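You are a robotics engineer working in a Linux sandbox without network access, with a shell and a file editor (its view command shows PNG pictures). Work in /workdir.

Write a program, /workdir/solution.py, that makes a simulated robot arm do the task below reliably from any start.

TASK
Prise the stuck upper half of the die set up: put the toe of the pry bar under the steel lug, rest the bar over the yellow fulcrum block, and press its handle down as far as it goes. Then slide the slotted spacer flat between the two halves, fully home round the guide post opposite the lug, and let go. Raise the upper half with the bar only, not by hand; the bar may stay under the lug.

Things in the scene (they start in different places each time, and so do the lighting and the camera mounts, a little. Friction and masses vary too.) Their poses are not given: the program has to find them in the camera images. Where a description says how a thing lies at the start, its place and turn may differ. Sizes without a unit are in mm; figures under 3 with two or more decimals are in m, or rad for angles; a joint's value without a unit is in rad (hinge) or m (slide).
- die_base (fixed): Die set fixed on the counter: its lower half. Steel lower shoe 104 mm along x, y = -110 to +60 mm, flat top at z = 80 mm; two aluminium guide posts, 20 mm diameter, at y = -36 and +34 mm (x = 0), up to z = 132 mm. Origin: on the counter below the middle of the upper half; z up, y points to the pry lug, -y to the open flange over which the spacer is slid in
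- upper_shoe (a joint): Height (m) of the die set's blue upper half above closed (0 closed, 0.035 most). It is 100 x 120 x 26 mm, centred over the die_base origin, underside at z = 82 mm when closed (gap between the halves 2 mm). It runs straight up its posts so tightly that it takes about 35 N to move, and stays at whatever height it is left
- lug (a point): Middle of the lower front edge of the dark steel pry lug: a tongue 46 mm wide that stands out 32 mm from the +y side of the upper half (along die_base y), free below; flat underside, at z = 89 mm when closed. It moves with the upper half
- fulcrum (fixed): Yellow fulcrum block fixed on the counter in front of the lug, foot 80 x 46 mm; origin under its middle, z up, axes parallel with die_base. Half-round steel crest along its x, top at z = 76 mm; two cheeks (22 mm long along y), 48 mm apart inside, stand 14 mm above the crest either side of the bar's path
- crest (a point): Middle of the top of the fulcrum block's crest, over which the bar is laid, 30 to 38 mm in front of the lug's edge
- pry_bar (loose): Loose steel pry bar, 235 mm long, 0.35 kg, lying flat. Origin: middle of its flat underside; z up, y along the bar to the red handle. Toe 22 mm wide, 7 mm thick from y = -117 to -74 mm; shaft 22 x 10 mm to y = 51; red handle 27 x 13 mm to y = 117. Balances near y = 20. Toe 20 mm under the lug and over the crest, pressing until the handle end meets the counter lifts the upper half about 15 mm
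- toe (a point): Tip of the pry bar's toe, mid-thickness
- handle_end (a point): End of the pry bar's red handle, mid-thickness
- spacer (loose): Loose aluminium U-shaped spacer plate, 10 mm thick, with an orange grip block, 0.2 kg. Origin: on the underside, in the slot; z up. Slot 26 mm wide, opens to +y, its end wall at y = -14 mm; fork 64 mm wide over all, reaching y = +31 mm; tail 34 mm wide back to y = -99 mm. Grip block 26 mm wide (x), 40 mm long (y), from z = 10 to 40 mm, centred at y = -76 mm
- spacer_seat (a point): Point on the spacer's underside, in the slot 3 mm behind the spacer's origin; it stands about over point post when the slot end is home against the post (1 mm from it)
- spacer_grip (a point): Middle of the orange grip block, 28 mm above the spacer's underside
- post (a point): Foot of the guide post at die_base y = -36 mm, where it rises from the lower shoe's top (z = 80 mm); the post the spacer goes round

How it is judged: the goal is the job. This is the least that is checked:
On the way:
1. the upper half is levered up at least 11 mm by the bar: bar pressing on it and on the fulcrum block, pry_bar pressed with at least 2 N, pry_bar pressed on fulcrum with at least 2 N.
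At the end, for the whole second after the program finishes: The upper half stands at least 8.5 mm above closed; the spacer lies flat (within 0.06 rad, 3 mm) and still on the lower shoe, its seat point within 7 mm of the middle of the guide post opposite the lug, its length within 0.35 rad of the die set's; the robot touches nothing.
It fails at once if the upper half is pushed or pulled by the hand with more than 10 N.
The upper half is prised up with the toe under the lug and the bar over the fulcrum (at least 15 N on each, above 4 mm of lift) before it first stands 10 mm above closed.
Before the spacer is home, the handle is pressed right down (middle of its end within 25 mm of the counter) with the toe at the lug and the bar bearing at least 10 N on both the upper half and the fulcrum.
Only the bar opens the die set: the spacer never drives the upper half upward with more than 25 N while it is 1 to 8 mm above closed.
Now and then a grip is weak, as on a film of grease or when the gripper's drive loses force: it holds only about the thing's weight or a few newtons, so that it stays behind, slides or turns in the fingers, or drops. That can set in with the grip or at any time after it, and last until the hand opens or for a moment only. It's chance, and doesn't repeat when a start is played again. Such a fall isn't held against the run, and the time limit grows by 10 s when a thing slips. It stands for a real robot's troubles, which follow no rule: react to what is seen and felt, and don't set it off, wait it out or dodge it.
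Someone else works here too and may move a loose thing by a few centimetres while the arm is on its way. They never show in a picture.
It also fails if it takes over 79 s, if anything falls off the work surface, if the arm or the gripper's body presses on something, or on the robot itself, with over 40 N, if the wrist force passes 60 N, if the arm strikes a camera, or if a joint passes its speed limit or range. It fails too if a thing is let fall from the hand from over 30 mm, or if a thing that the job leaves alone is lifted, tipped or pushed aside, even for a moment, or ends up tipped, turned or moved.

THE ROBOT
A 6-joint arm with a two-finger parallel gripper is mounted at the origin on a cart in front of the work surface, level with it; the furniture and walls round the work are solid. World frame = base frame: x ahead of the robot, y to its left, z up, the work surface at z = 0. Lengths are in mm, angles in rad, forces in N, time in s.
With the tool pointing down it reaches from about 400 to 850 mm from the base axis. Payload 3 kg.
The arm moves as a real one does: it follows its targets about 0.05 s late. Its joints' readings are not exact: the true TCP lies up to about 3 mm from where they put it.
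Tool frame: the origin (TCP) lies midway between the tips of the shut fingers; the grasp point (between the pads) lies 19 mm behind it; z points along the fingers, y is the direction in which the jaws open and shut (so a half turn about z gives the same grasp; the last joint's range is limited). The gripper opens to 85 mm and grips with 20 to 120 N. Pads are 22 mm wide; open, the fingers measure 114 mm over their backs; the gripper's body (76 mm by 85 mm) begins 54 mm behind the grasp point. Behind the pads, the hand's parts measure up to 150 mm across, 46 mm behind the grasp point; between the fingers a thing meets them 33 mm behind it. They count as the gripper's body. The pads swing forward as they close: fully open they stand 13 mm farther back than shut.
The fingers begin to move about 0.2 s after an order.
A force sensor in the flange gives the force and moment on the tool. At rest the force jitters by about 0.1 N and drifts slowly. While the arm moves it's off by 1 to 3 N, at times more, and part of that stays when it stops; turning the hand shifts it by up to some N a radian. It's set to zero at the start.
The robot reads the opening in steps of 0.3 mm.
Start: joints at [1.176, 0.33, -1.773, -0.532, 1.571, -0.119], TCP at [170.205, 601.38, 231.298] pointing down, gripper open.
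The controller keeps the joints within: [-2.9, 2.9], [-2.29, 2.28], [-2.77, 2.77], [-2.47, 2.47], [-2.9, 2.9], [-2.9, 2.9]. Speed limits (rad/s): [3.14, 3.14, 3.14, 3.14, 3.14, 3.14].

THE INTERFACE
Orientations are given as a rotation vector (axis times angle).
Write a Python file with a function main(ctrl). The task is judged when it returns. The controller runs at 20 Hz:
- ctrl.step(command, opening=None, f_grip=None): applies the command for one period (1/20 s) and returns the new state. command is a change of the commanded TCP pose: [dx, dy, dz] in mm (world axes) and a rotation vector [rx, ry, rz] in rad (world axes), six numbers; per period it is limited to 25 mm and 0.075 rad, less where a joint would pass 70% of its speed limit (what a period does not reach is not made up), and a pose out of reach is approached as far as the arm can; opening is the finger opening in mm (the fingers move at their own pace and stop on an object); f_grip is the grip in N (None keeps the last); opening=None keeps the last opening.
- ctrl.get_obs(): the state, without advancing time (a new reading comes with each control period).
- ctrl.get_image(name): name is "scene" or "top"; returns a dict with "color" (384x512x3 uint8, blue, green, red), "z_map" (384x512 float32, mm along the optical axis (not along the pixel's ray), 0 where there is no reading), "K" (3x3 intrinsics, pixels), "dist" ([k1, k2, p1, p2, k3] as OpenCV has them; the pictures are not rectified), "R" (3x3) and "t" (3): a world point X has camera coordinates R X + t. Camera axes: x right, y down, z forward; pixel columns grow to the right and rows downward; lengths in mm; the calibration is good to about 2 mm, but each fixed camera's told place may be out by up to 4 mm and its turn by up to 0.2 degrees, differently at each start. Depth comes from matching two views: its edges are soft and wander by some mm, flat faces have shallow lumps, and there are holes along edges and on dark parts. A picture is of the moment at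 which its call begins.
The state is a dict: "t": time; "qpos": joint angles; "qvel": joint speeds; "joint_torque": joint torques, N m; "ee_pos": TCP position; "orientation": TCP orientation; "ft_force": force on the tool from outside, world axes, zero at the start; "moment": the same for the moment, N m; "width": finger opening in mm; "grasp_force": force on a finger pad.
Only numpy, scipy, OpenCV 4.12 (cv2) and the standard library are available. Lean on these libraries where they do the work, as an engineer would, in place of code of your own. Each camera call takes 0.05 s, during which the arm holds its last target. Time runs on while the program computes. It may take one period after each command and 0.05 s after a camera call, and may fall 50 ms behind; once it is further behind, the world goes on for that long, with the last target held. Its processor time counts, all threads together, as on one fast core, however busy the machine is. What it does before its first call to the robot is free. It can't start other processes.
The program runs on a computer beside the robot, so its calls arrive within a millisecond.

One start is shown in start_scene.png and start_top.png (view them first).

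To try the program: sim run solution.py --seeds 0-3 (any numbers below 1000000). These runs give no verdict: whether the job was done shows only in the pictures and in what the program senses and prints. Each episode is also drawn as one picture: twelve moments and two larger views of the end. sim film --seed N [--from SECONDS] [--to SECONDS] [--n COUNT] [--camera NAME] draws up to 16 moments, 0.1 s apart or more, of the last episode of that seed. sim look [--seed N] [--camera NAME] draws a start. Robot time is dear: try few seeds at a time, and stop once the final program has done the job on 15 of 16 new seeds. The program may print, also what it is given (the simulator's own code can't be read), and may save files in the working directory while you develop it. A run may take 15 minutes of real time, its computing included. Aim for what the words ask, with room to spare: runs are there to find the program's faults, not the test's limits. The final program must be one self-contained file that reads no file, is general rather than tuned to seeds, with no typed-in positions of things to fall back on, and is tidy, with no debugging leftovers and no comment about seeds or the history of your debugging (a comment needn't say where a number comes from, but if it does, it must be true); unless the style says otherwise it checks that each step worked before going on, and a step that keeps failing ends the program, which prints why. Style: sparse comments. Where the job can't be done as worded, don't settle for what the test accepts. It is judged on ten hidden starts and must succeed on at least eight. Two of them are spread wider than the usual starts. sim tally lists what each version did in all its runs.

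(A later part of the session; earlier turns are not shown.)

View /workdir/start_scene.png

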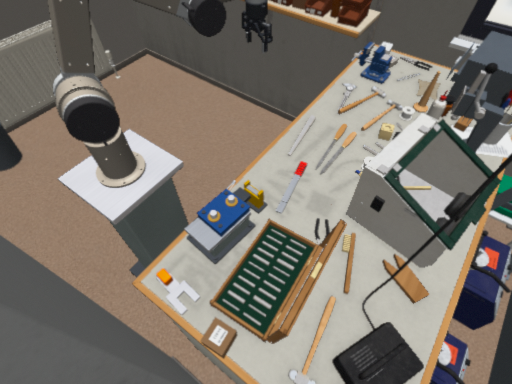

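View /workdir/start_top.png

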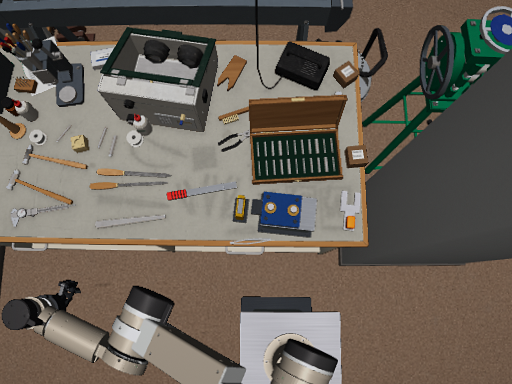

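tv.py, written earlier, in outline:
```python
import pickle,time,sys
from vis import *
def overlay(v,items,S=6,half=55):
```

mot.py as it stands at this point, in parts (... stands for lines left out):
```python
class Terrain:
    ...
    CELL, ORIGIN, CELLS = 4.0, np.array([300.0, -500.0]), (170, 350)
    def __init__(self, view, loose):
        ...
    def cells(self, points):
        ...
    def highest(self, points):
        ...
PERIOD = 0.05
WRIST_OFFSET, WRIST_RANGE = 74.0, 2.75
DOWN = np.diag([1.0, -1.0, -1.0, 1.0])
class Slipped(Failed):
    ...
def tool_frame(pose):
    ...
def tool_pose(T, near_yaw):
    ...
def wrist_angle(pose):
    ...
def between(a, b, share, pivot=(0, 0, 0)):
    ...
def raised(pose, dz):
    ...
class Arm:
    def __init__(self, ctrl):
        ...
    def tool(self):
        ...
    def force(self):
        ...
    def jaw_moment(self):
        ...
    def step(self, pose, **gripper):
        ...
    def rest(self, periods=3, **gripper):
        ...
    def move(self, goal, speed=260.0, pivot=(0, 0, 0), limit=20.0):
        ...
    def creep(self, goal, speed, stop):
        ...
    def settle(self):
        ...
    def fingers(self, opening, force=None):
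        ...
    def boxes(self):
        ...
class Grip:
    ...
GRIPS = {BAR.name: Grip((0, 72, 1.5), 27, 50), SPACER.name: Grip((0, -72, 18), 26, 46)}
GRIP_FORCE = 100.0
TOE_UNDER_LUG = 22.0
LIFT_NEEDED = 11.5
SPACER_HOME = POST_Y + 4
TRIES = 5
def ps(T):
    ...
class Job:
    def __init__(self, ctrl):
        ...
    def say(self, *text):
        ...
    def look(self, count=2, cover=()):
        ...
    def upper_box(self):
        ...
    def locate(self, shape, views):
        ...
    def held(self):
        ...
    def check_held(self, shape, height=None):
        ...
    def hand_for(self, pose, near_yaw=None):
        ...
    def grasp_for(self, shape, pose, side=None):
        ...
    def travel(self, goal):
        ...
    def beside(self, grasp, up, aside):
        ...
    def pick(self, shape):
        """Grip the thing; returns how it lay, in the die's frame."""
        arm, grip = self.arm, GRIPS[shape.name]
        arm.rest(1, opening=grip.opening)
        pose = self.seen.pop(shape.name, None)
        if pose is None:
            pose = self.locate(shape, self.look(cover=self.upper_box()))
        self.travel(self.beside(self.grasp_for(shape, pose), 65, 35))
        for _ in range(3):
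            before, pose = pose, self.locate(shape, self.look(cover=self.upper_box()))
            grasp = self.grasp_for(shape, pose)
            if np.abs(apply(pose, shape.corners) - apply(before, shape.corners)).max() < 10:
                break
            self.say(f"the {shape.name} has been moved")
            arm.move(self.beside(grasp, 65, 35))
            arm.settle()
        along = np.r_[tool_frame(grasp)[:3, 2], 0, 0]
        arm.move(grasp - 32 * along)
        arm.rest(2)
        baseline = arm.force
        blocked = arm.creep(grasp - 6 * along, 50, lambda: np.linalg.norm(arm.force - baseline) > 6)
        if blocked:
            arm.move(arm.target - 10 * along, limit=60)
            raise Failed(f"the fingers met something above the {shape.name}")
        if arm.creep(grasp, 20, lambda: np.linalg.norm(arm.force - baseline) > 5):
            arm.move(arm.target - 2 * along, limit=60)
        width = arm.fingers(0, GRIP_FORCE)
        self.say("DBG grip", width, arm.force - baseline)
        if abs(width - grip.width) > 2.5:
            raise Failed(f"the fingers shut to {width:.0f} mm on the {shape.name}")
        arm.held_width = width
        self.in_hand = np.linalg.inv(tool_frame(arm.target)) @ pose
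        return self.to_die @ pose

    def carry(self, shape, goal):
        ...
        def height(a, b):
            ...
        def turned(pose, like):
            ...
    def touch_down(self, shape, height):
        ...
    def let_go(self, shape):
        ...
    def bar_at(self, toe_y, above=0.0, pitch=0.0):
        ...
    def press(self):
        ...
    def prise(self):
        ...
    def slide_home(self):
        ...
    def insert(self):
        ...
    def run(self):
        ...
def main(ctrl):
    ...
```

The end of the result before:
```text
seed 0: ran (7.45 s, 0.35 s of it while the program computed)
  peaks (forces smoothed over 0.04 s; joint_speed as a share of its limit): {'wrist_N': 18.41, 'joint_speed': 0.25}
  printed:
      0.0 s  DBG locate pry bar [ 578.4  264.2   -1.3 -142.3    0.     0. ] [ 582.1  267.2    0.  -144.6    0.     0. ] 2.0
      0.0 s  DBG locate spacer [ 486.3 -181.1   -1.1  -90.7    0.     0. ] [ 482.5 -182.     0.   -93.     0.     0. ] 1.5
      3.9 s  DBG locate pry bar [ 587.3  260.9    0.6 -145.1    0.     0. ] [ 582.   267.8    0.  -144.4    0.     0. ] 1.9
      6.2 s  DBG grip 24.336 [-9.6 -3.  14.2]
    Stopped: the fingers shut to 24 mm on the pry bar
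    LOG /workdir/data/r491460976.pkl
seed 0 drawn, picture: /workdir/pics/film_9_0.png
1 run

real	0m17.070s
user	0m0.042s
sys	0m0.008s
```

```bash
cd /workdir; cat > lg.py <<'E'
import pickle,sys,numpy as np,cv2
from scipy.spatial.transform import Rotation
np.set_printoptions(precision=2,suppress=True,linewidth=220)
L=pickle.load(open(f'data/r{sys.argv[1]}.pkl','rb'))
a,b=float(sys.argv[2]),float(sys.argv[3]);n=int(sys.argv[4]) if len(sys.argv)>4 else 1
for s in [s for s in L['s'] if a<=s['t']<=b][::n]:
    R=Rotation.from_rotvec(s['orientation']).as_matrix()
    print('%.2f'%s['t'],s['ee_pos'].round(1),'F',s['ft_force'].round(1),'Mtool',s['moment']@R,'w %.1f g %.0f q6 %.2f'%(s['width'],s['grasp_force'],s['qpos'][5]))
E
python3 lg.py 491460976 4.6 8
```

View /workdir/pics/film_9_0.png

```text
4.60 [621.1 209.3  32.7] F [ 2.6 -9.3 -1. ] Mtool [-0.15  0.35  0.07] w 49.9 g 0 q6 1.16
4.65 [621.3 208.1  31.2] F [ 2.  -9.3 -1.1] Mtool [-0.15  0.32  0.09] w 49.9 g 0 q6 1.16
4.70 [621.4 208.1  31.2] F [ 1.5 -8.4  0.1] Mtool [-0.12  0.27  0.08] w 49.9 g 0 q6 1.16
4.75 [621.6 208.1  31.1] F [ 1.5 -9.3  0.4] Mtool [-0.14  0.28  0.08] w 49.9 g 0 q6 1.16
4.80 [622.4 208.3  30. ] F [ 1.6 -8.7 -0.2] Mtool [-0.13  0.27  0.08] w 49.9 g 0 q6 1.16
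4.85 [622.8 208.4  28. ] F [ 2.2 -9.6 -0.3] Mtool [-0.13  0.3   0.09] w 49.9 g 0 q6 1.16
4.90 [623.1 208.4  25.8] F [ 2.2 -8.8 -0.1] Mtool [-0.12  0.27  0.08] w 49.9 g 0 q6 1.16
4.95 [623.3 208.5  23.5] F [ 2.2 -8.6 -0.5] Mtool [-0.12  0.28  0.08] w 49.9 g 0 q6 1.16
5.00 [623.5 208.5  21.3] F [ 1.9 -9.2 -0.2] Mtool [-0.14  0.28  0.08] w 49.9 g 0 q6 1.16
5.05 [623.7 208.5  19. ] F [ 2.3 -9.1  0.2] Mtool [-0.1   0.29  0.09] w 49.9 g 0 q6 1.16
5.10 [623.8 208.6  16.8] F [ 1.2 -8.9 -0.3] Mtool [-0.13  0.28  0.08] w 49.9 g 0 q6 1.16
5.15 [623.9 208.6  14.5] F [ 0.7 -9.4 -0.3] Mtool [-0.14  0.29  0.08] w 49.9 g 0 q6 1.16
5.20 [624.  208.6  12.2] F [ 1.7 -9.5 -0.2] Mtool [-0.12  0.28  0.08] w 49.9 g 0 q6 1.16
5.25 [624.1 208.6   9.9] F [  1.8 -10.2   0.1] Mtool [-0.13  0.3   0.09] w 49.9 g 0 q6 1.16
5.30 [624.  208.6   7.7] F [ 2.9 -8.5 -1.2] Mtool [-0.09  0.29  0.09] w 49.9 g 0 q6 1.16
5.35 [624.  208.6   6.6] F [ 2.1 -8.2  0.1] Mtool [-0.12  0.27  0.08] w 49.9 g 0 q6 1.16
5.40 [624.1 208.6   6. ] F [ 2.  -8.3 -0.5] Mtool [-0.11  0.28  0.09] w 49.9 g 0 q6 1.16
5.45 [624.2 208.7   5.3] F [ 2.  -9.2  0.4] Mtool [-0.12  0.3   0.09] w 49.9 g 0 q6 1.16
5.50 [624.3 208.7   4.5] F [ 1.9 -9.2 -0.4] Mtool [-0.12  0.29  0.09] w 49.9 g 0 q6 1.16
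5.55 [624.3 208.7   3.6] F [ 2.3 -8.8  0.5] Mtool [-0.12  0.29  0.08] w 49.9 g 0 q6 1.16
5.60 [624.3 208.7   2.8] F [ 1.6 -8.9  0.1] Mtool [-0.12  0.28  0.09] w 49.9 g 0 q6 1.16
5.65 [624.2 208.7   2. ] F [ 1.5 -8.8 -0.2] Mtool [-0.13  0.28  0.09] w 49.9 g 0 q6 1.16
5.70 [624.2 208.7   1.9] F [ 1.8 -9.  -0.3] Mtool [-0.13  0.3   0.09] w 49.9 g 0 q6 1.16
5.75 [624.2 208.7   1.9] F [ 2.2 -9.2 -0.2] Mtool [-0.13  0.29  0.09] w 49.9 g 0 q6 1.16
5.80 [624.2 208.7   1.9] F [ 2.  -9.  -0.2] Mtool [-0.12  0.29  0.09] w 49.9 g 0 q6 1.16
5.85 [624.2 208.7   1.9] F [ 2.1 -9.1 -0.3] Mtool [-0.12  0.29  0.09] w 44.0 g 0 q6 1.16
5.90 [624.2 208.7   1.9] F [ 2.1 -9.1 -0.1] Mtool [-0.12  0.3   0.09] w 36.8 g 0 q6 1.16
5.95 [624.2 208.7   1.9] F [ 2.3 -9.2 -0.3] Mtool [-0.12  0.29  0.09] w 29.3 g 0 q6 1.16
6.00 [624.6 208.9   2.3] F [ -7.  -12.   15.9] Mtool [-2.16 -0.19  0.13] w 24.3 g 98 q6 1.16
6.05 [624.6 208.9   2.3] F [ -8.4 -11.4  14.8] Mtool [-2.15 -0.42  0.12] w 24.3 g 98 q6 1.16
6.10 [624.6 208.9   2.3] F [ -8.2 -11.2  14.5] Mtool [-2.17 -0.36  0.13] w 24.3 g 98 q6 1.16
6.15 [624.6 208.9   2.3] F [ -8.  -11.5  14.3] Mtool [-2.17 -0.4   0.12] w 24.3 g 98 q6 1.16
```

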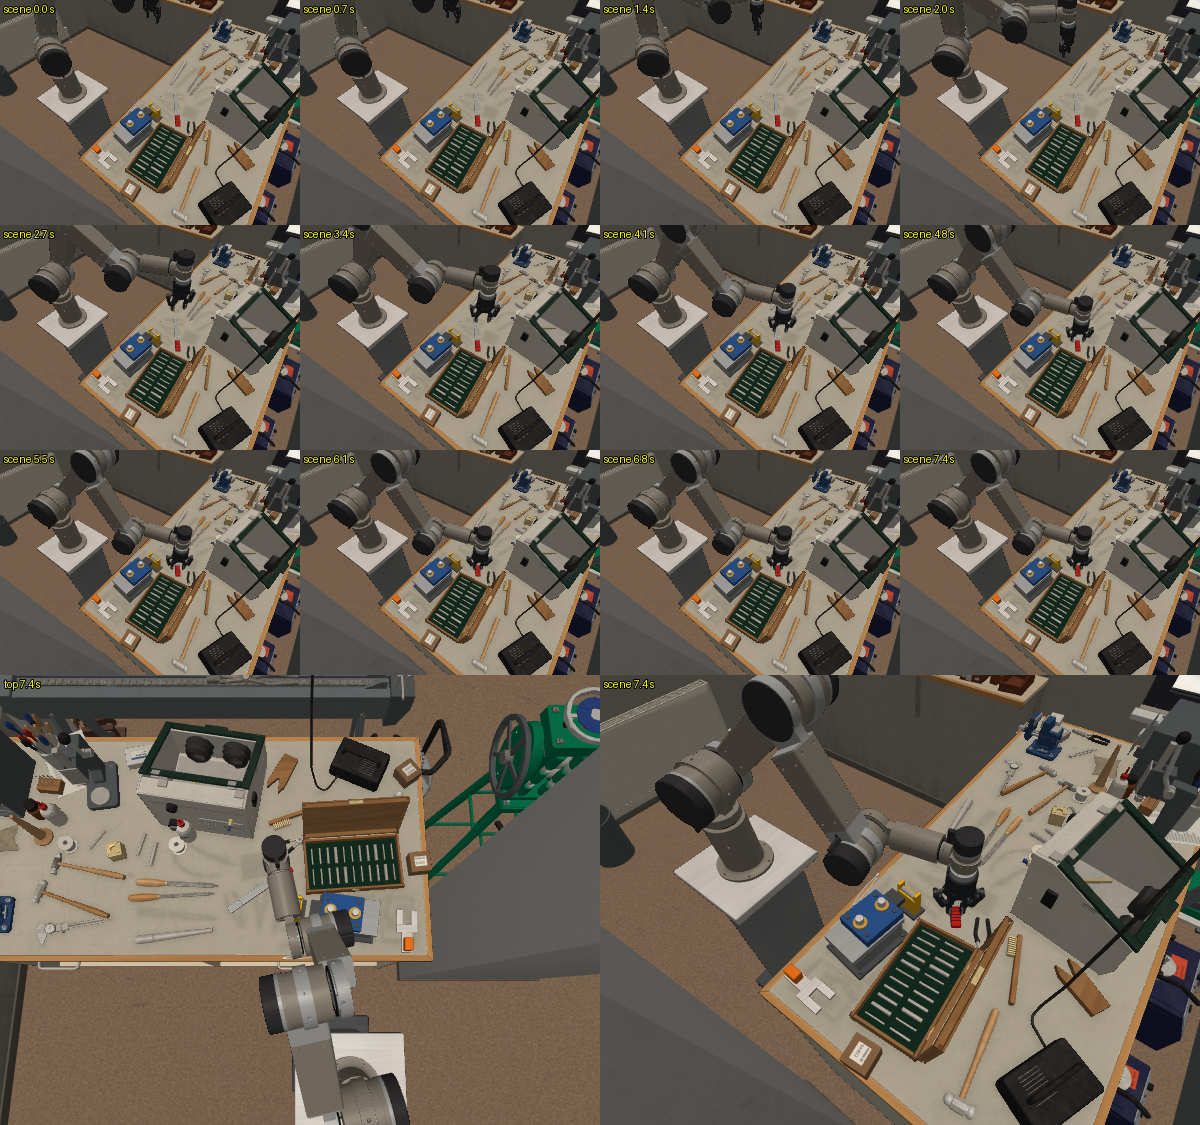

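```bash
cd /workdir; sed -i 's/if abs(width - grip.width) > 2.5:/if not -4.5 < width - grip.width < 2:/; s/limit=20.0/limit=25.0/' mot.py; cat vis.py mot.py wrap.py > dev.py; time sim run dev.py --seeds 0
```

```text
seed 0: ran (38.16 s, 0.56 s of it while the program computed)
  peaks (forces smoothed over 0.04 s; joint_speed as a share of its limit): {'wrist_N': 39.84, 'joint_speed': 0.44}
  printed:
      0.0 s  DBG locate pry bar [ 578.4  264.2   -1.3 -142.3    0.     0. ] [ 582.1  267.2    0.  -144.6    0.     0. ] 2.0
      0.0 s  DBG locate spacer [ 486.3 -181.1   -1.1  -90.7    0.     0. ] [ 482.5 -182.     0.   -93.     0.     0. ] 1.5
      4.0 s  DBG locate pry bar [ 587.2  260.7    0.6 -145.1    0.     0. ] [ 581.9  267.8    0.  -144.4    0.     0. ] 1.9
      6.2 s  DBG grip 24.336 [-9.5 -2.9 14.3]
      6.2 s  DBG plan [24]
      6.8 s  DBG held pry bar [  53.   252.7   22.8 -135.7    0.1    0.1] [ 1.7 -1.3  0.   0.2 -0.   0. ] 3.2
     10.6 s  DBG held pry bar [ -3.3 294.8  84.7  -0.2  -0.    0.1] [-3.7  5.7 -0.  -0.2  0.   0. ] 3.9
     13.2 s  DBG touch 0.7
     13.4 s  DBG held pry bar [ -0.6 220.   75.7  -0.4   0.1  -0. ] [-0.5  0.7 -0.  -0.4 -0.  -0. ] 2.8
     18.3 s  DBG press 0.477 0.449 [-0.  1.  0.  1.  2.  1.  2.  1.  1.  1.  2.  4. 10. 17. 19. 18. 20. 18. 19. 19. 18. 19. 20. 18. 19. 18. 18. 19. 19. 19. 18. 19. 19. 18. 18. 19. 19. 18. 18. 19. 18. 18. 19. 20. 20. 18. 18. 18. 18.
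     18. 18. 18. 17. 17. 18. 18. 18. 18. 18. 18. 18. 19. 19. 19. 19. 18. 21. 26. 30.]
     20.1 s  DBG lift 18.485531881172733 17.7572021484375
     23.3 s  DBG locate spacer [ 486.2 -180.9   -0.4  -90.7    0.     0. ] [ 482.6 -182.4    0.   -92.9    0.     0. ] 1.7
     25.5 s  DBG grip 24.024 [-3.9 -1.8 10.3]
     25.5 s  DBG plan [40, 115]
     26.1 s  DBG held spacer [  24.5 -206.1   23.2  -85.4    0.2   -0.1] [-1.7  0.7 -0.  -1.  -0.  -0. ] 2.9
     29.7 s  DBG held spacer [   0.7 -107.7   89.1   -1.5    0.    -0.2] [ 1.7  3.3 -0.  -1.6 -0.  -0. ] 3.0
     30.9 s  DBG touch -0.7
     31.1 s  DBG held spacer [  -0.2 -107.2   79.8   -1.2    0.1   -0.1] [-0.5  0.4 -0.  -1.2 -0.  -0. ] 2.4
     34.9 s  DBG home -31.292160677498828 -0.007009470972858889 [-2.1 -7.8  3.3]
     36.6 s  DBG locate spacer [499.4  -7.8  83.9 -16.2   4.    0. ] [500.7 -10.1  80.  -20.4   0.    0. ] 3.4
     36.6 s  DBG final [ 14.6 -33.9  80.  -11.9   0.    0. ]
    LOG /workdir/data/r916375691.pkl
seed 0 drawn, picture: /workdir/pics/film_10_0.png
1 run

real	1m14.082s
user	0m0.050s
sys	0m0.024s
```

View /workdir/pics/film_10_0.png

```bash
cd /workdir; python3 lg.py 916375691 6 19.5 3;  python3 lg.py 916375691 25 36 3; cat > im.py <<'E'
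from tv import *
L=pickle.load(open(f'data/r{sys.argv[1]}.pkl','rb'))
G={}
for n,s,i in L['i']: G.setdefault(s['t'],{})[n]=(s,i)
out=[]
for t,g in list(G.items())[int(sys.argv[2]) if len(sys.argv)>2 else 1:][:10]:
    col=[]
    for n in CAMERAS:
        if n not in g: col.append(np.zeros((400,400,3),'u1'));continue
        s,i=g[n];c=Camera(i).project(np.array(s['ee_pos']))[0]
        a=cv2.resize(cv2.getRectSubPix(i['color'],(133,133),tuple(map(float,c))),(400,400),interpolation=cv2.INTER_CUBIC);cv2.putText(a,'%.1f'%t,(5,20),0,.7,(0,255,255),2);col.append(a)
    out.append(np.vstack(col))
while len(out)%5: out.append(out[0]*0)
cv2.imwrite('m.png',np.vstack([np.hstack(out[i:i+5]) for i in range(0,len(out),5)]))
E
python3 im.py 916375691
```

View /workdir/m.png

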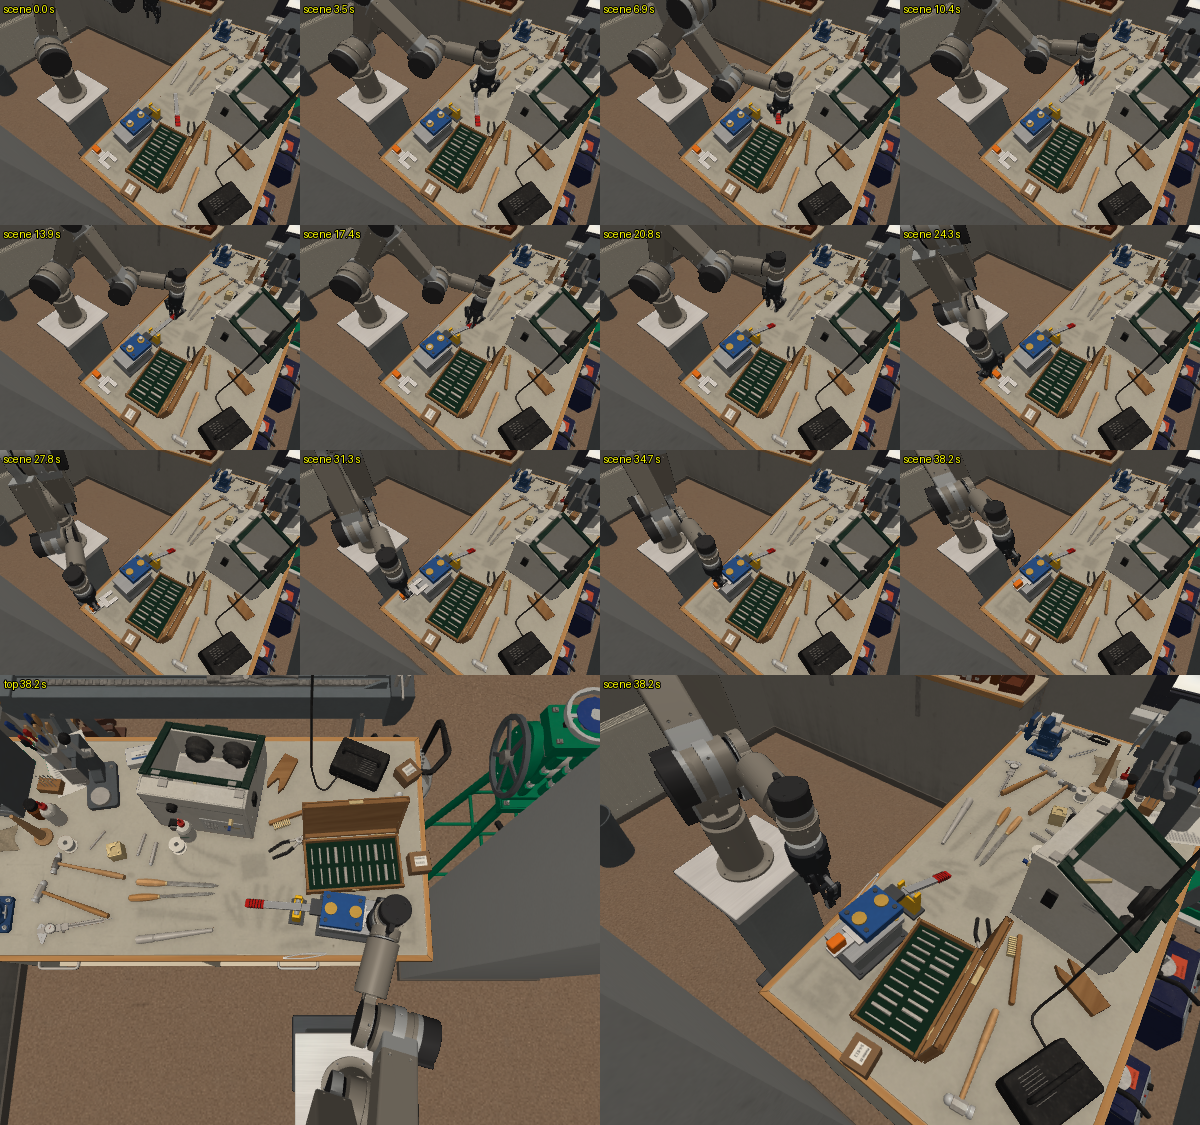

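```text
6.01 [624.1 208.6   1.8] F [ 2.5 -9.1 -0. ] Mtool [-0.11  0.31  0.09] w 29.3 g 0 q6 1.16
6.16 [624.6 208.9   2.3] F [ -7.5 -11.8  14. ] Mtool [-2.11 -0.33  0.12] w 24.3 g 98 q6 1.16
6.31 [624.6 208.9   2.3] F [ -7.7 -11.8  13.9] Mtool [-2.1  -0.35  0.12] w 24.3 g 98 q6 1.16
6.46 [625.4 209.    9.1] F [ 1.6 -8.8 -4.4] Mtool [-0.14  0.42  0.08] w 24.0 g 99 q6 1.16
6.61 [627.1 209.4  22.4] F [ 2.2 -8.7 -3. ] Mtool [-0.08  0.42  0.1 ] w 24.0 g 99 q6 1.16
6.76 [625.6 209.1  24.7] F [ 1.7 -8.3 -3.6] Mtool [-0.12  0.4   0.08] w 24.0 g 99 q6 1.16
7.11 [624.2 209.5  24.1] F [ 1.6 -8.  -3.1] Mtool [-0.11  0.42  0.08] w 24.0 g 99 q6 1.16
7.26 [622.7 211.2  23.1] F [ 1.3 -9.  -5. ] Mtool [-0.25  0.4   0.08] w 24.0 g 99 q6 1.13
7.41 [625.8 215.7  26.1] F [ 2.  -8.5 -3.5] Mtool [-0.16  0.44  0.09] w 24.0 g 99 q6 1.07
7.56 [629.4 222.6  27.2] F [ 3.  -8.  -3.2] Mtool [-0.14  0.42  0.07] w 24.0 g 99 q6 0.98
7.71 [632.7 232.3  27.3] F [ 2.9 -7.2 -3.9] Mtool [-0.18  0.4   0.07] w 24.0 g 99 q6 0.86
7.86 [635.4 244.7  27.3] F [ 4.7 -7.4 -2.1] Mtool [-0.17  0.41  0.08] w 24.0 g 99 q6 0.72
8.01 [636.5 259.9  27.4] F [ 3.6 -6.8 -3.6] Mtool [-0.17  0.34  0.06] w 24.0 g 99 q6 0.57
8.16 [635.3 277.1  27.4] F [ 3.6 -5.7 -3.7] Mtool [-0.19  0.33  0.06] w 24.0 g 99 q6 0.40
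8.31 [631.2 295.5  27.4] F [ 3.4 -4.6 -3.1] Mtool [-0.15  0.26  0.05] w 24.0 g 99 q6 0.22
8.46 [623.9 313.9  27.4] F [ 3.4 -3.4 -3. ] Mtool [-0.17  0.25  0.04] w 24.0 g 99 q6 0.05
8.61 [614.8 331.6  27.4] F [ 2.8 -3.3 -4.4] Mtool [-0.11  0.2   0.02] w 24.0 g 99 q6 -0.13
8.76 [602.7 346.8  24.6] F [ 4.4 -1.2 -3.7] Mtool [-0.12  0.17  0.03] w 24.0 g 99 q6 -0.30
8.91 [588.8 358.9  22.2] F [ 2.  -1.6 -2.8] Mtool [-0.08  0.19  0.01] w 24.0 g 99 q6 -0.46
9.06 [576.  368.5  22.1] F [-0.4 -0.7 -2.9] Mtool [-0.02  0.17 -0.  ] w 24.0 g 99 q6 -0.60
9.21 [564.4 375.3  22.1] F [-0.5 -0.8 -4.2] Mtool [-0.01  0.17  0.  ] w 24.0 g 99 q6 -0.72
9.36 [555.  379.9  22.2] F [ 0.7  1.2 -3.7] Mtool [-0.03  0.2   0.  ] w 24.0 g 99 q6 -0.81
9.51 [548.2 382.6  22.2] F [-0.4  0.2 -4. ] Mtool [-0.01  0.16 -0.01] w 24.0 g 99 q6 -0.88
9.66 [545.  384.   22.8] F [-0.7 -1.  -3. ] Mtool [ 0.04  0.13 -0.01] w 24.0 g 99 q6 -0.91
9.81 [544.8 384.4  24.7] F [-0.8 -0.7 -4.3] Mtool [0.04 0.13 0.  ] w 24.0 g 99 q6 -0.92
9.96 [546.2 385.1  37.8] F [-1.9 -0.6 -4.8] Mtool [ 0.05  0.12 -0.01] w 24.0 g 99 q6 -0.92
10.11 [545.8 384.9  57.4] F [-1.1  0.3 -3.1] Mtool [0.05 0.17 0.  ] w 24.0 g 99 q6 -0.92
10.26 [544.6 384.3  75.8] F [-2.   0.1 -3.4] Mtool [ 0.03  0.12 -0.  ] w 24.0 g 99 q6 -0.92
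10.41 [542.9 383.7  84.6] F [-1.4  0.9 -2.9] Mtool [0.04 0.16 0.01] w 24.0 g 99 q6 -0.92
10.56 [543.7 384.2  86.2] F [-1.3  0.6 -3.4] Mtool [ 0.03  0.16 -0.01] w 24.0 g 99 q6 -0.92
10.91 [544.6 385.   87.3] F [-1.   0.3 -4.4] Mtool [0.07 0.15 0.  ] w 24.0 g 99 q6 -0.92
11.06 [542.3 381.3  87.2] F [-0.9  0.8 -3.3] Mtool [0.07 0.19 0.  ] w 24.0 g 99 q6 -0.93
11.21 [541.6 369.2  86.8] F [-1.3  1.6 -3.8] Mtool [0.03 0.18 0.  ] w 24.0 g 99 q6 -0.94
11.36 [540.6 354.4  86.3] F [-1.5  0.3 -3.3] Mtool [ 0.04  0.17 -0.  ] w 24.0 g 99 q6 -0.96
11.51 [539.2 339.5  85.9] F [-0.8  0.8 -4.2] Mtool [0.02 0.17 0.01] w 24.0 g 99 q6 -0.98
11.66 [537.7 326.1  85.5] F [-0.8  0.1 -2.8] Mtool [0.03 0.16 0.  ] w 24.0 g 99 q6 -1.00
11.81 [536.4 315.8  85.3] F [-1.   0.4 -3.5] Mtool [0.02 0.15 0.01] w 24.0 g 99 q6 -1.01
11.96 [535.7 310.   85.1] F [ 0.1  0.5 -3.7] Mtool [0.01 0.15 0.  ] w 24.0 g 99 q6 -1.02
12.11 [535.6 309.   85.1] F [-0.7  0.3 -3.7] Mtool [ 0.02  0.16 -0.  ] w 24.0 g 99 q6 -1.02
12.26 [535.7 309.   85.3] F [-1.3  1.1 -4.1] Mtool [ 0.05  0.16 -0.  ] w 24.0 g 99 q6 -1.02
12.41 [536.6 309.4  86.3] F [-2.   0.9 -3.7] Mtool [0.06 0.16 0.01] w 24.0 g 99 q6 -1.02
12.56 [536.8 309.5  85.5] F [-1.1  1.3 -3.1] Mtool [0.05 0.16 0.02] w 24.0 g 99 q6 -1.02
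12.71 [535.9 309.1  82.1] F [-0.7  0.4 -2.9] Mtool [0.02 0.16 0.  ] w 24.0 g 99 q6 -1.02
12.86 [535.8 309.1  79.9] F [-0.7  0.3 -2.8] Mtool [ 0.01  0.15 -0.01] w 24.0 g 99 q6 -1.02
13.01 [535.8 309.1  78.3] F [-0.   0.5 -1.2] Mtool [ 0.01  0.1  -0.  ] w 24.0 g 99 q6 -1.02
13.16 [535.8 309.1  76.9] F [-0.4  1.8 -0.3] Mtool [0.03 0.1  0.01] w 24.0 g 99 q6 -1.02
13.31 [535.8 309.1  76.7] F [-0.6  1.3 -0.2] Mtool [ 0.02 -0.   -0.01] w 24.0 g 99 q6 -1.02
13.66 [534.9 308.1  75.8] F [-0.6  2.  -0.5] Mtool [-0.02  0.06 -0.06] w 24.0 g 99 q6 -1.02
13.81 [533.4 303.2  75.7] F [-1.1  2.4  0.3] Mtool [-0.01  0.08 -0.02] w 24.0 g 99 q6 -1.03
13.96 [533.  298.4  76.5] F [-2.9  2.5  0.2] Mtool [0.11 0.11 0.05] w 24.0 g 99 q6 -1.03
14.11 [533.  294.   77.5] F [-1.2  2.1 -1. ] Mtool [0.06 0.12 0.02] w 24.0 g 99 q6 -1.04
14.26 [532.7 289.6  78. ] F [-1.2  1.7 -1.9] Mtool [0.05 0.14 0.01] w 24.0 g 99 q6 -1.05
14.41 [532.2 285.2  78.4] F [-0.3  0.9 -1.9] Mtool [0.01 0.13 0.  ] w 24.0 g 99 q6 -1.05
14.56 [531.7 280.8  78.6] F [-1.4  0.8 -2.6] Mtool [ 0.05  0.13 -0.01] w 24.0 g 99 q6 -1.06
14.71 [531.2 276.6  78.8] F [-1.3  0.8 -2.8] Mtool [0.05 0.1  0.01] w 24.0 g 99 q6 -1.07
14.86 [531.7 276.4  79.3] F [-1.6  0.2 -3.5] Mtool [0.06 0.1  0.02] w 24.0 g 99 q6 -1.07
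15.01 [532.8 272.8  78.2] F [-1.1 -1.  -3.1] Mtool [-0.02  0.06  0.  ] w 24.0 g 99 q6 -1.07
15.16 [532.3 273.1  73.1] F [-1.7 -0.7 -2.6] Mtool [ 0.01 -0.07 -0.03] w 24.0 g 99 q6 -1.05
15.31 [531.9 274.6  69. ] F [-0.9 -1.3 -2. ] Mtool [-0.05 -0.18 -0.05] w 24.0 g 99 q6 -1.04
15.46 [531.5 275.3  65.2] F [-1.3 -2.1  0.3] Mtool [-0.02 -0.57 -0.06] w 24.0 g 99 q6 -1.03
15.61 [532.1 274.9  62.6] F [-8.9 -8.9 16.8] Mtool [ 1.5  -2.13  0.21] w 24.0 g 101 q6 -1.02
15.76 [532.4 274.4  59.6] F [-7.3 -8.1 16.3] Mtool [ 1.22 -2.04  0.37] w 24.0 g 101 q6 -1.01
15.91 [532.5 273.9  56.5] F [-7.9 -7.1 16.5] Mtool [ 1.13 -1.98  0.46] w 24.0 g 101 q6 -1.00
16.06 [532.5 273.4  53.3] F [-7.  -7.9 17.2] Mtool [ 1.06 -1.99  0.5 ] w 24.0 g 101 q6 -0.99
16.21 [532.5 272.7  50.1] F [-7.4 -8.1 17.5] Mtool [ 1.07 -2.02  0.51] w 24.0 g 101 q6 -0.98
16.36 [532.4 272.   46.9] F [-7.6 -7.7 18. ] Mtool [ 1.09 -2.02  0.53] w 24.0 g 101 q6 -0.97
16.51 [532.3 271.2  43.7] F [-6.5 -6.2 17.9] Mtool [ 1.04 -1.99  0.55] w 24.0 g 101 q6 -0.96
16.66 [532.2 270.3  40.5] F [-7.7 -6.2 18.5] Mtool [ 1.09 -2.02  0.55] w 24.0 g 101 q6 -0.95
16.81 [532.1 269.3  37.4] F [-7.2 -5.9 18.5] Mtool [ 1.07 -2.05  0.55] w 24.0 g 101 q6 -0.94
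16.96 [531.9 268.3  34.3] F [-8.  -6.7 18.7] Mtool [ 1.13 -2.09  0.56] w 24.0 g 101 q6 -0.93
17.11 [531.8 267.1  31.2] F [-7.3 -5.1 20.5] Mtool [ 1.12 -2.07  0.57] w 24.0 g 101 q6 -0.92
17.26 [531.6 266.5  29.5] F [-7.4 -5.6 19. ] Mtool [ 1.1  -2.11  0.56] w 24.0 g 101 q6 -0.91
17.41 [531.6 266.1  28.5] F [-6.9 -5.9 18.9] Mtool [ 1.08 -2.09  0.55] w 24.0 g 101 q6 -0.91
17.56 [531.5 265.7  27.5] F [-8.1 -5.6 18.2] Mtool [ 1.13 -2.1   0.57] w 24.0 g 101 q6 -0.91
17.71 [531.5 265.2  26.5] F [-8.2 -4.6 19. ] Mtool [ 1.15 -2.07  0.59] w 24.0 g 101 q6 -0.90
17.86 [531.4 264.8  25.5] F [-7.3 -3.5 18.7] Mtool [ 1.11 -2.01  0.56] w 24.0 g 101 q6 -0.90
18.01 [531.4 264.4  24.5] F [-6.6 -4.3 19.9] Mtool [ 1.06 -2.05  0.55] w 24.0 g 101 q6 -0.89
18.16 [531.3 263.9  23.5] F [-6.7 -3.9 19.4] Mtool [ 1.09 -2.04  0.57] w 24.0 g 101 q6 -0.89
18.31 [531.4 263.7  23. ] F [-16.5  -6.   34.8] Mtool [ 2.93 -3.72  0.61] w 24.0 g 103 q6 -0.89
18.46 [531.4 263.7  23. ] F [-15.7  -7.4  34. ] Mtool [ 2.7  -3.87  0.58] w 24.0 g 103 q6 -0.89
18.61 [531.4 263.7  23. ] F [-15.8  -7.6  34.2] Mtool [ 2.7  -3.85  0.58] w 24.0 g 103 q6 -0.89
18.76 [531.  264.   22.6] F [-1.4 -0.3 -2.2] Mtool [0.03 0.32 0.  ] w 44.9 g 0 q6 -0.89
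18.91 [530.7 264.6  22.3] F [-0.2 -1.1 -2.5] Mtool [-0.02  0.3   0.01] w 49.9 g 0 q6 -0.89
19.06 [530.  264.7  21.8] F [-0.6 -1.2 -2.3] Mtool [-0.03  0.3   0.01] w 49.9 g 0 q6 -0.89
19.21 [526.8 266.3  25.9] F [-1.1 -0.5 -3. ] Mtool [0.   0.34 0.01] w 49.9 g 0 q6 -0.89
19.36 [528.7 273.6  40.5] F [-2.2 -1.8 -4.7] Mtool [0.02 0.3  0.  ] w 49.9 g 0 q6 -0.88
25.01 [ 410.7 -178.5   18.5] F [ 3.8 -4.8  0. ] Mtool [-0.16  0.15  0.05] w 45.9 g 0 q6 -0.53
25.16 [ 410.7 -178.5   18.5] F [ 4.1 -5.1 -0.1] Mtool [-0.16  0.14  0.05] w 40.2 g 0 q6 -0.53
25.31 [ 411.  -178.9   18.9] F [ 0.5 -7.1 10.1] Mtool [-0.72 -0.5   0.17] w 24.0 g 97 q6 -0.52
25.46 [ 411.  -178.9   18.9] F [-0.6 -6.7 10. ] Mtool [-0.59 -0.66  0.17] w 24.0 g 97 q6 -0.52
25.61 [ 411.4 -179.    20.6] F [ 4.9 -4.9 -2.9] Mtool [-0.15  0.13  0.06] w 24.0 g 98 q6 -0.52
25.76 [ 412.6 -179.8   31.3] F [ 4.  -4.4 -1.2] Mtool [-0.15  0.1   0.05] w 24.0 g 98 q6 -0.52
25.91 [ 413.4 -180.4   40.2] F [ 4.1 -4.5 -2. ] Mtool [-0.15  0.08  0.05] w 24.0 g 98 q6 -0.52
26.06 [ 412.3 -179.6   40.9] F [ 3.9 -4.8 -1.4] Mtool [-0.14  0.09  0.05] w 24.0 g 98 q6 -0.52
26.41 [ 411.1 -178.8   40.6] F [ 3.6 -5.4 -2.4] Mtool [-0.17  0.06  0.05] w 24.0 g 98 q6 -0.54
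26.56 [ 410.5 -178.4   39.9] F [ 4.5 -4.3 -2.4] Mtool [-0.18  0.09  0.05] w 24.0 g 98 q6 -0.61
26.71 [ 409.2 -179.7   38.7] F [ 3.7 -3.1 -2.7] Mtool [-0.11  0.05  0.04] w 24.0 g 98 q6 -0.74
26.86 [ 410.8 -185.5   39.1] F [ 1.8 -2.4 -2.6] Mtool [-0.13  0.02  0.03] w 24.0 g 98 q6 -0.90
27.01 [ 414.  -192.2   39.9] F [ 2.7 -2.6 -2.1] Mtool [-0.11  0.01  0.02] w 24.0 g 98 q6 -1.10
27.16 [ 418.8 -198.9   41.1] F [ 1.9 -1.3 -1.7] Mtool [-0.06  0.01  0.03] w 24.0 g 98 q6 -1.31
27.31 [ 424.9 -204.6   42.5] F [ 1.8 -0.6 -3.5] Mtool [-0.06 -0.06  0.01] w 24.0 g 98 q6 -1.51
27.46 [ 430.7 -208.7   42.6] F [-0.6  0.3 -1.8] Mtool [ 0.02 -0.06  0.  ] w 24.0 g 98 q6 -1.69
27.61 [ 435.6 -212.1   42.6] F [-0.2  0.4 -2. ] Mtool [ 0.01 -0.05 -0.01] w 24.0 g 98 q6 -1.85
27.76 [ 439.1 -214.5   42.6] F [-1.3  0.6 -2.3] Mtool [ 0.03 -0.07 -0.01] w 24.0 g 98 q6 -1.96
27.91 [ 441.  -215.9   42.6] F [-0.8  0.3 -2. ] Mtool [ 0.06 -0.03 -0.  ] w 24.0 g 98 q6 -2.02
28.06 [ 442.  -216.6   41.9] F [-0.5 -0.  -1.2] Mtool [-0.01 -0.07  0.  ] w 24.0 g 98 q6 -2.03
28.21 [ 441.2 -216.    49. ] F [-1.8  1.3 -2.9] Mtool [ 0.04 -0.06 -0.  ] w 24.0 g 98 q6 -2.03
28.36 [ 441.4 -216.1   68.2] F [-1.7  0.5 -2.1] Mtool [ 0.04 -0.06 -0.  ] w 24.0 g 98 q6 -2.03
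28.51 [ 441.6 -216.3   89.9] F [-1.6 -0.7 -2.1] Mtool [ 0.03 -0.06 -0.01] w 24.0 g 98 q6 -2.03
28.66 [ 441.7 -216.4  106.5] F [-0.6  0.6 -1.3] Mtool [ 0.02 -0.03 -0.  ] w 24.0 g 98 q6 -2.03
28.81 [ 442.2 -216.7  113.5] F [-1.3  1.  -2.2] Mtool [ 0.03 -0.04  0.01] w 24.0 g 98 q6 -2.03
28.96 [ 447.2 -207.6  115.2] F [-1.9 -0.1 -1.9] Mtool [ 0.08 -0.15 -0.  ] w 24.0 g 98 q6 -2.01
29.11 [ 457.4 -183.7  116.7] F [-1.3  0.4 -1.9] Mtool [ 0.05 -0.05 -0.  ] w 24.0 g 98 q6 -1.96
29.26 [ 464.2 -161.6  116.1] F [-0.9  1.  -2. ] Mtool [0.01 0.04 0.  ] w 24.0 g 98 q6 -1.91
29.41 [ 465.5 -156.5  116. ] F [-1.1 -0.4 -0.6] Mtool [ 0.02 -0.06 -0.  ] w 24.0 g 98 q6 -1.90
29.56 [ 465.2 -156.3  108.1] F [-1.7  1.  -3. ] Mtool [ 0.08 -0.04 -0.  ] w 24.0 g 98 q6 -1.90
29.91 [ 464.4 -155.9  106. ] F [-1.   1.1 -2.4] Mtool [ 0.05 -0.02  0.01] w 24.0 g 98 q6 -1.90
30.06 [ 464.4 -155.9  105.7] F [-0.9  0.6 -1.5] Mtool [ 0.03 -0.05  0.  ] w 24.0 g 98 q6 -1.90
30.21 [ 464.3 -155.9  104.3] F [-1.   0.5 -1.7] Mtool [ 0.04 -0.03  0.  ] w 24.0 g 98 q6 -1.90
30.36 [ 464.3 -155.9  102.9] F [-0.5  0.2 -2.3] Mtool [ 0.01 -0.05 -0.  ] w 24.0 g 98 q6 -1.90
30.51 [ 464.3 -155.9  101.5] F [-0.6  0.3 -2. ] Mtool [ 0.01 -0.05 -0.01] w 24.0 g 98 q6 -1.90
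30.66 [ 464.3 -155.9  100.2] F [-0.7  0.1 -1.4] Mtool [ 0.03 -0.06  0.  ] w 24.0 g 98 q6 -1.90
30.81 [ 464.3 -155.9   98.9] F [-1.8 -0.3  0.6] Mtool [ 0.11 -0.13 -0.02] w 24.0 g 98 q6 -1.90
30.96 [ 464.4 -156.    98.5] F [-3.6  0.   3.8] Mtool [ 0.49  0.25 -0.15] w 24.0 g 98 q6 -1.90
31.31 [ 464.  -155.9   98.5] F [2.5 0.8 1.8] Mtool [-0.63  0.39  0.17] w 24.0 g 98 q6 -1.90
31.46 [ 464.6 -154.    99.4] F [-2.   0.2 -1.7] Mtool [ 0.06 -0.08 -0.01] w 24.0 g 98 q6 -1.89
31.61 [ 466.1 -146.   100.2] F [-1.3 -0.2 -1.9] Mtool [ 0.04 -0.07 -0.01] w 24.0 g 98 q6 -1.88
31.76 [ 467.6 -138.1  100.8] F [-1.6  0.9 -2.1] Mtool [ 0.04 -0.04 -0.01] w 24.0 g 98 q6 -1.86
31.91 [ 467.8 -134.7  100.7] F [-0.1 -0.4 -2.4] Mtool [ 0.   -0.05  0.  ] w 24.0 g 98 q6 -1.86
32.06 [ 468.1 -133.2  100.6] F [-1.1  0.5 -1.7] Mtool [ 0.03 -0.06 -0.01] w 24.0 g 98 q6 -1.85
32.21 [ 468.  -129.2   99.8] F [-1.3  0.1 -2.1] Mtool [ 0.05 -0.06 -0.  ] w 24.0 g 98 q6 -1.85
32.36 [ 468.3 -125.5   99.3] F [-1.2  0.4 -2. ] Mtool [ 0.05 -0.05 -0.  ] w 24.0 g 98 q6 -1.84
32.51 [ 468.9 -121.9   99.5] F [-1.  -0.  -2.9] Mtool [ 0.02 -0.08 -0.01] w 24.0 g 98 q6 -1.83
32.66 [ 469.9 -118.6  100.1] F [-0.5 -1.1 -2. ] Mtool [ 0.02 -0.09 -0.02] w 24.0 g 98 q6 -1.82
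32.81 [ 470.6 -115.1  100.3] F [-1.7 -0.1 -1.8] Mtool [ 0.06 -0.07 -0.  ] w 24.0 g 98 q6 -1.82
32.96 [ 471.2 -111.6  100.4] F [-0.9 -0.5 -2.4] Mtool [ 0.05 -0.08 -0.01] w 24.0 g 98 q6 -1.81
33.11 [ 471.8 -108.1  100.4] F [-1.   0.4 -1.6] Mtool [ 0.04 -0.06 -0.01] w 24.0 g 98 q6 -1.80
33.26 [ 472.4 -104.5  100.5] F [-0.4  0.  -2.4] Mtool [ 0.03 -0.07 -0.  ] w 24.0 g 98 q6 -1.79
33.41 [ 472.9 -100.9  100.5] F [-0.5 -0.1 -2.2] Mtool [ 0.01 -0.06 -0.  ] w 24.0 g 98 q6 -1.79
33.56 [473.5 -97.4 100.5] F [-0.8 -0.4 -2.6] Mtool [ 0.03 -0.07 -0.01] w 24.0 g 98 q6 -1.78
33.71 [474.  -93.8 100.5] F [-0.6  0.  -2.2] Mtool [ 0.01 -0.06  0.  ] w 24.0 g 98 q6 -1.77
33.86 [474.5 -90.3 100.5] F [-1.  -0.4 -1.5] Mtool [ 0.04 -0.06 -0.01] w 24.0 g 98 q6 -1.76
34.01 [475.  -86.9 100.5] F [-0.9 -0.1 -2.2] Mtool [ 0.03 -0.04 -0.01] w 24.0 g 98 q6 -1.76
34.16 [475.2 -85.8 100.5] F [-1.  -0.2 -1.7] Mtool [ 0.02 -0.06 -0.  ] w 24.0 g 98 q6 -1.76
34.31 [475.4 -84.8 100.5] F [-0.9  0.  -2.2] Mtool [ 0.02 -0.06 -0.  ] w 24.0 g 98 q6 -1.75
34.46 [475.5 -83.8 100.5] F [-0.8 -0.5 -2. ] Mtool [ 0.03 -0.08 -0.01] w 24.0 g 98 q6 -1.75
34.61 [475.7 -82.7 100.5] F [-1.  -0.1 -1.8] Mtool [ 0.03 -0.05 -0.  ] w 24.0 g 98 q6 -1.75
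34.76 [475.8 -82.1 100.6] F [-2.2 -4.5 -0. ] Mtool [ 0.21 -0.99 -0.06] w 24.0 g 98 q6 -1.75
34.91 [475.9 -82.  100.8] F [-4.6 -6.7 -0.4] Mtool [ 0.59 -1.47 -0.17] w 24.0 g 98 q6 -1.75
35.06 [476.2 -82.1 101.2] F [-1.9 -3.4 -4.2] Mtool [ 0.13 -0.98 -0.02] w 24.0 g 98 q6 -1.75
35.21 [476.2 -82.  101.3] F [-1.4  0.5 -1.1] Mtool [ 0.06  0.   -0.  ] w 30.0 g 0 q6 -1.75
35.36 [476.2 -82.  101.3] F [-1.1  0.2 -0.2] Mtool [ 0.04 -0.   -0.  ] w 45.9 g 0 q6 -1.75
35.51 [476.1 -81.6 100.6] F [-1.2 -0.3 -0.2] Mtool [ 0.03 -0.02 -0.01] w 45.9 g 0 q6 -1.75
35.66 [475.5 -81.3 101.8] F [ 0.3 -0.2 -0.4] Mtool [-0.04 -0.02 -0.01] w 45.9 g 0 q6 -1.75
35.81 [472.4 -80.2 112.9] F [-0.8  1.5 -1. ] Mtool [0.06 0.   0.01] w 45.9 g 0 q6 -1.75
35.96 [472.7 -80.3 126.8] F [-1.   0.7  0.4] Mtool [0.04 0.01 0.01] w 45.9 g 0 q6 -1.75
```

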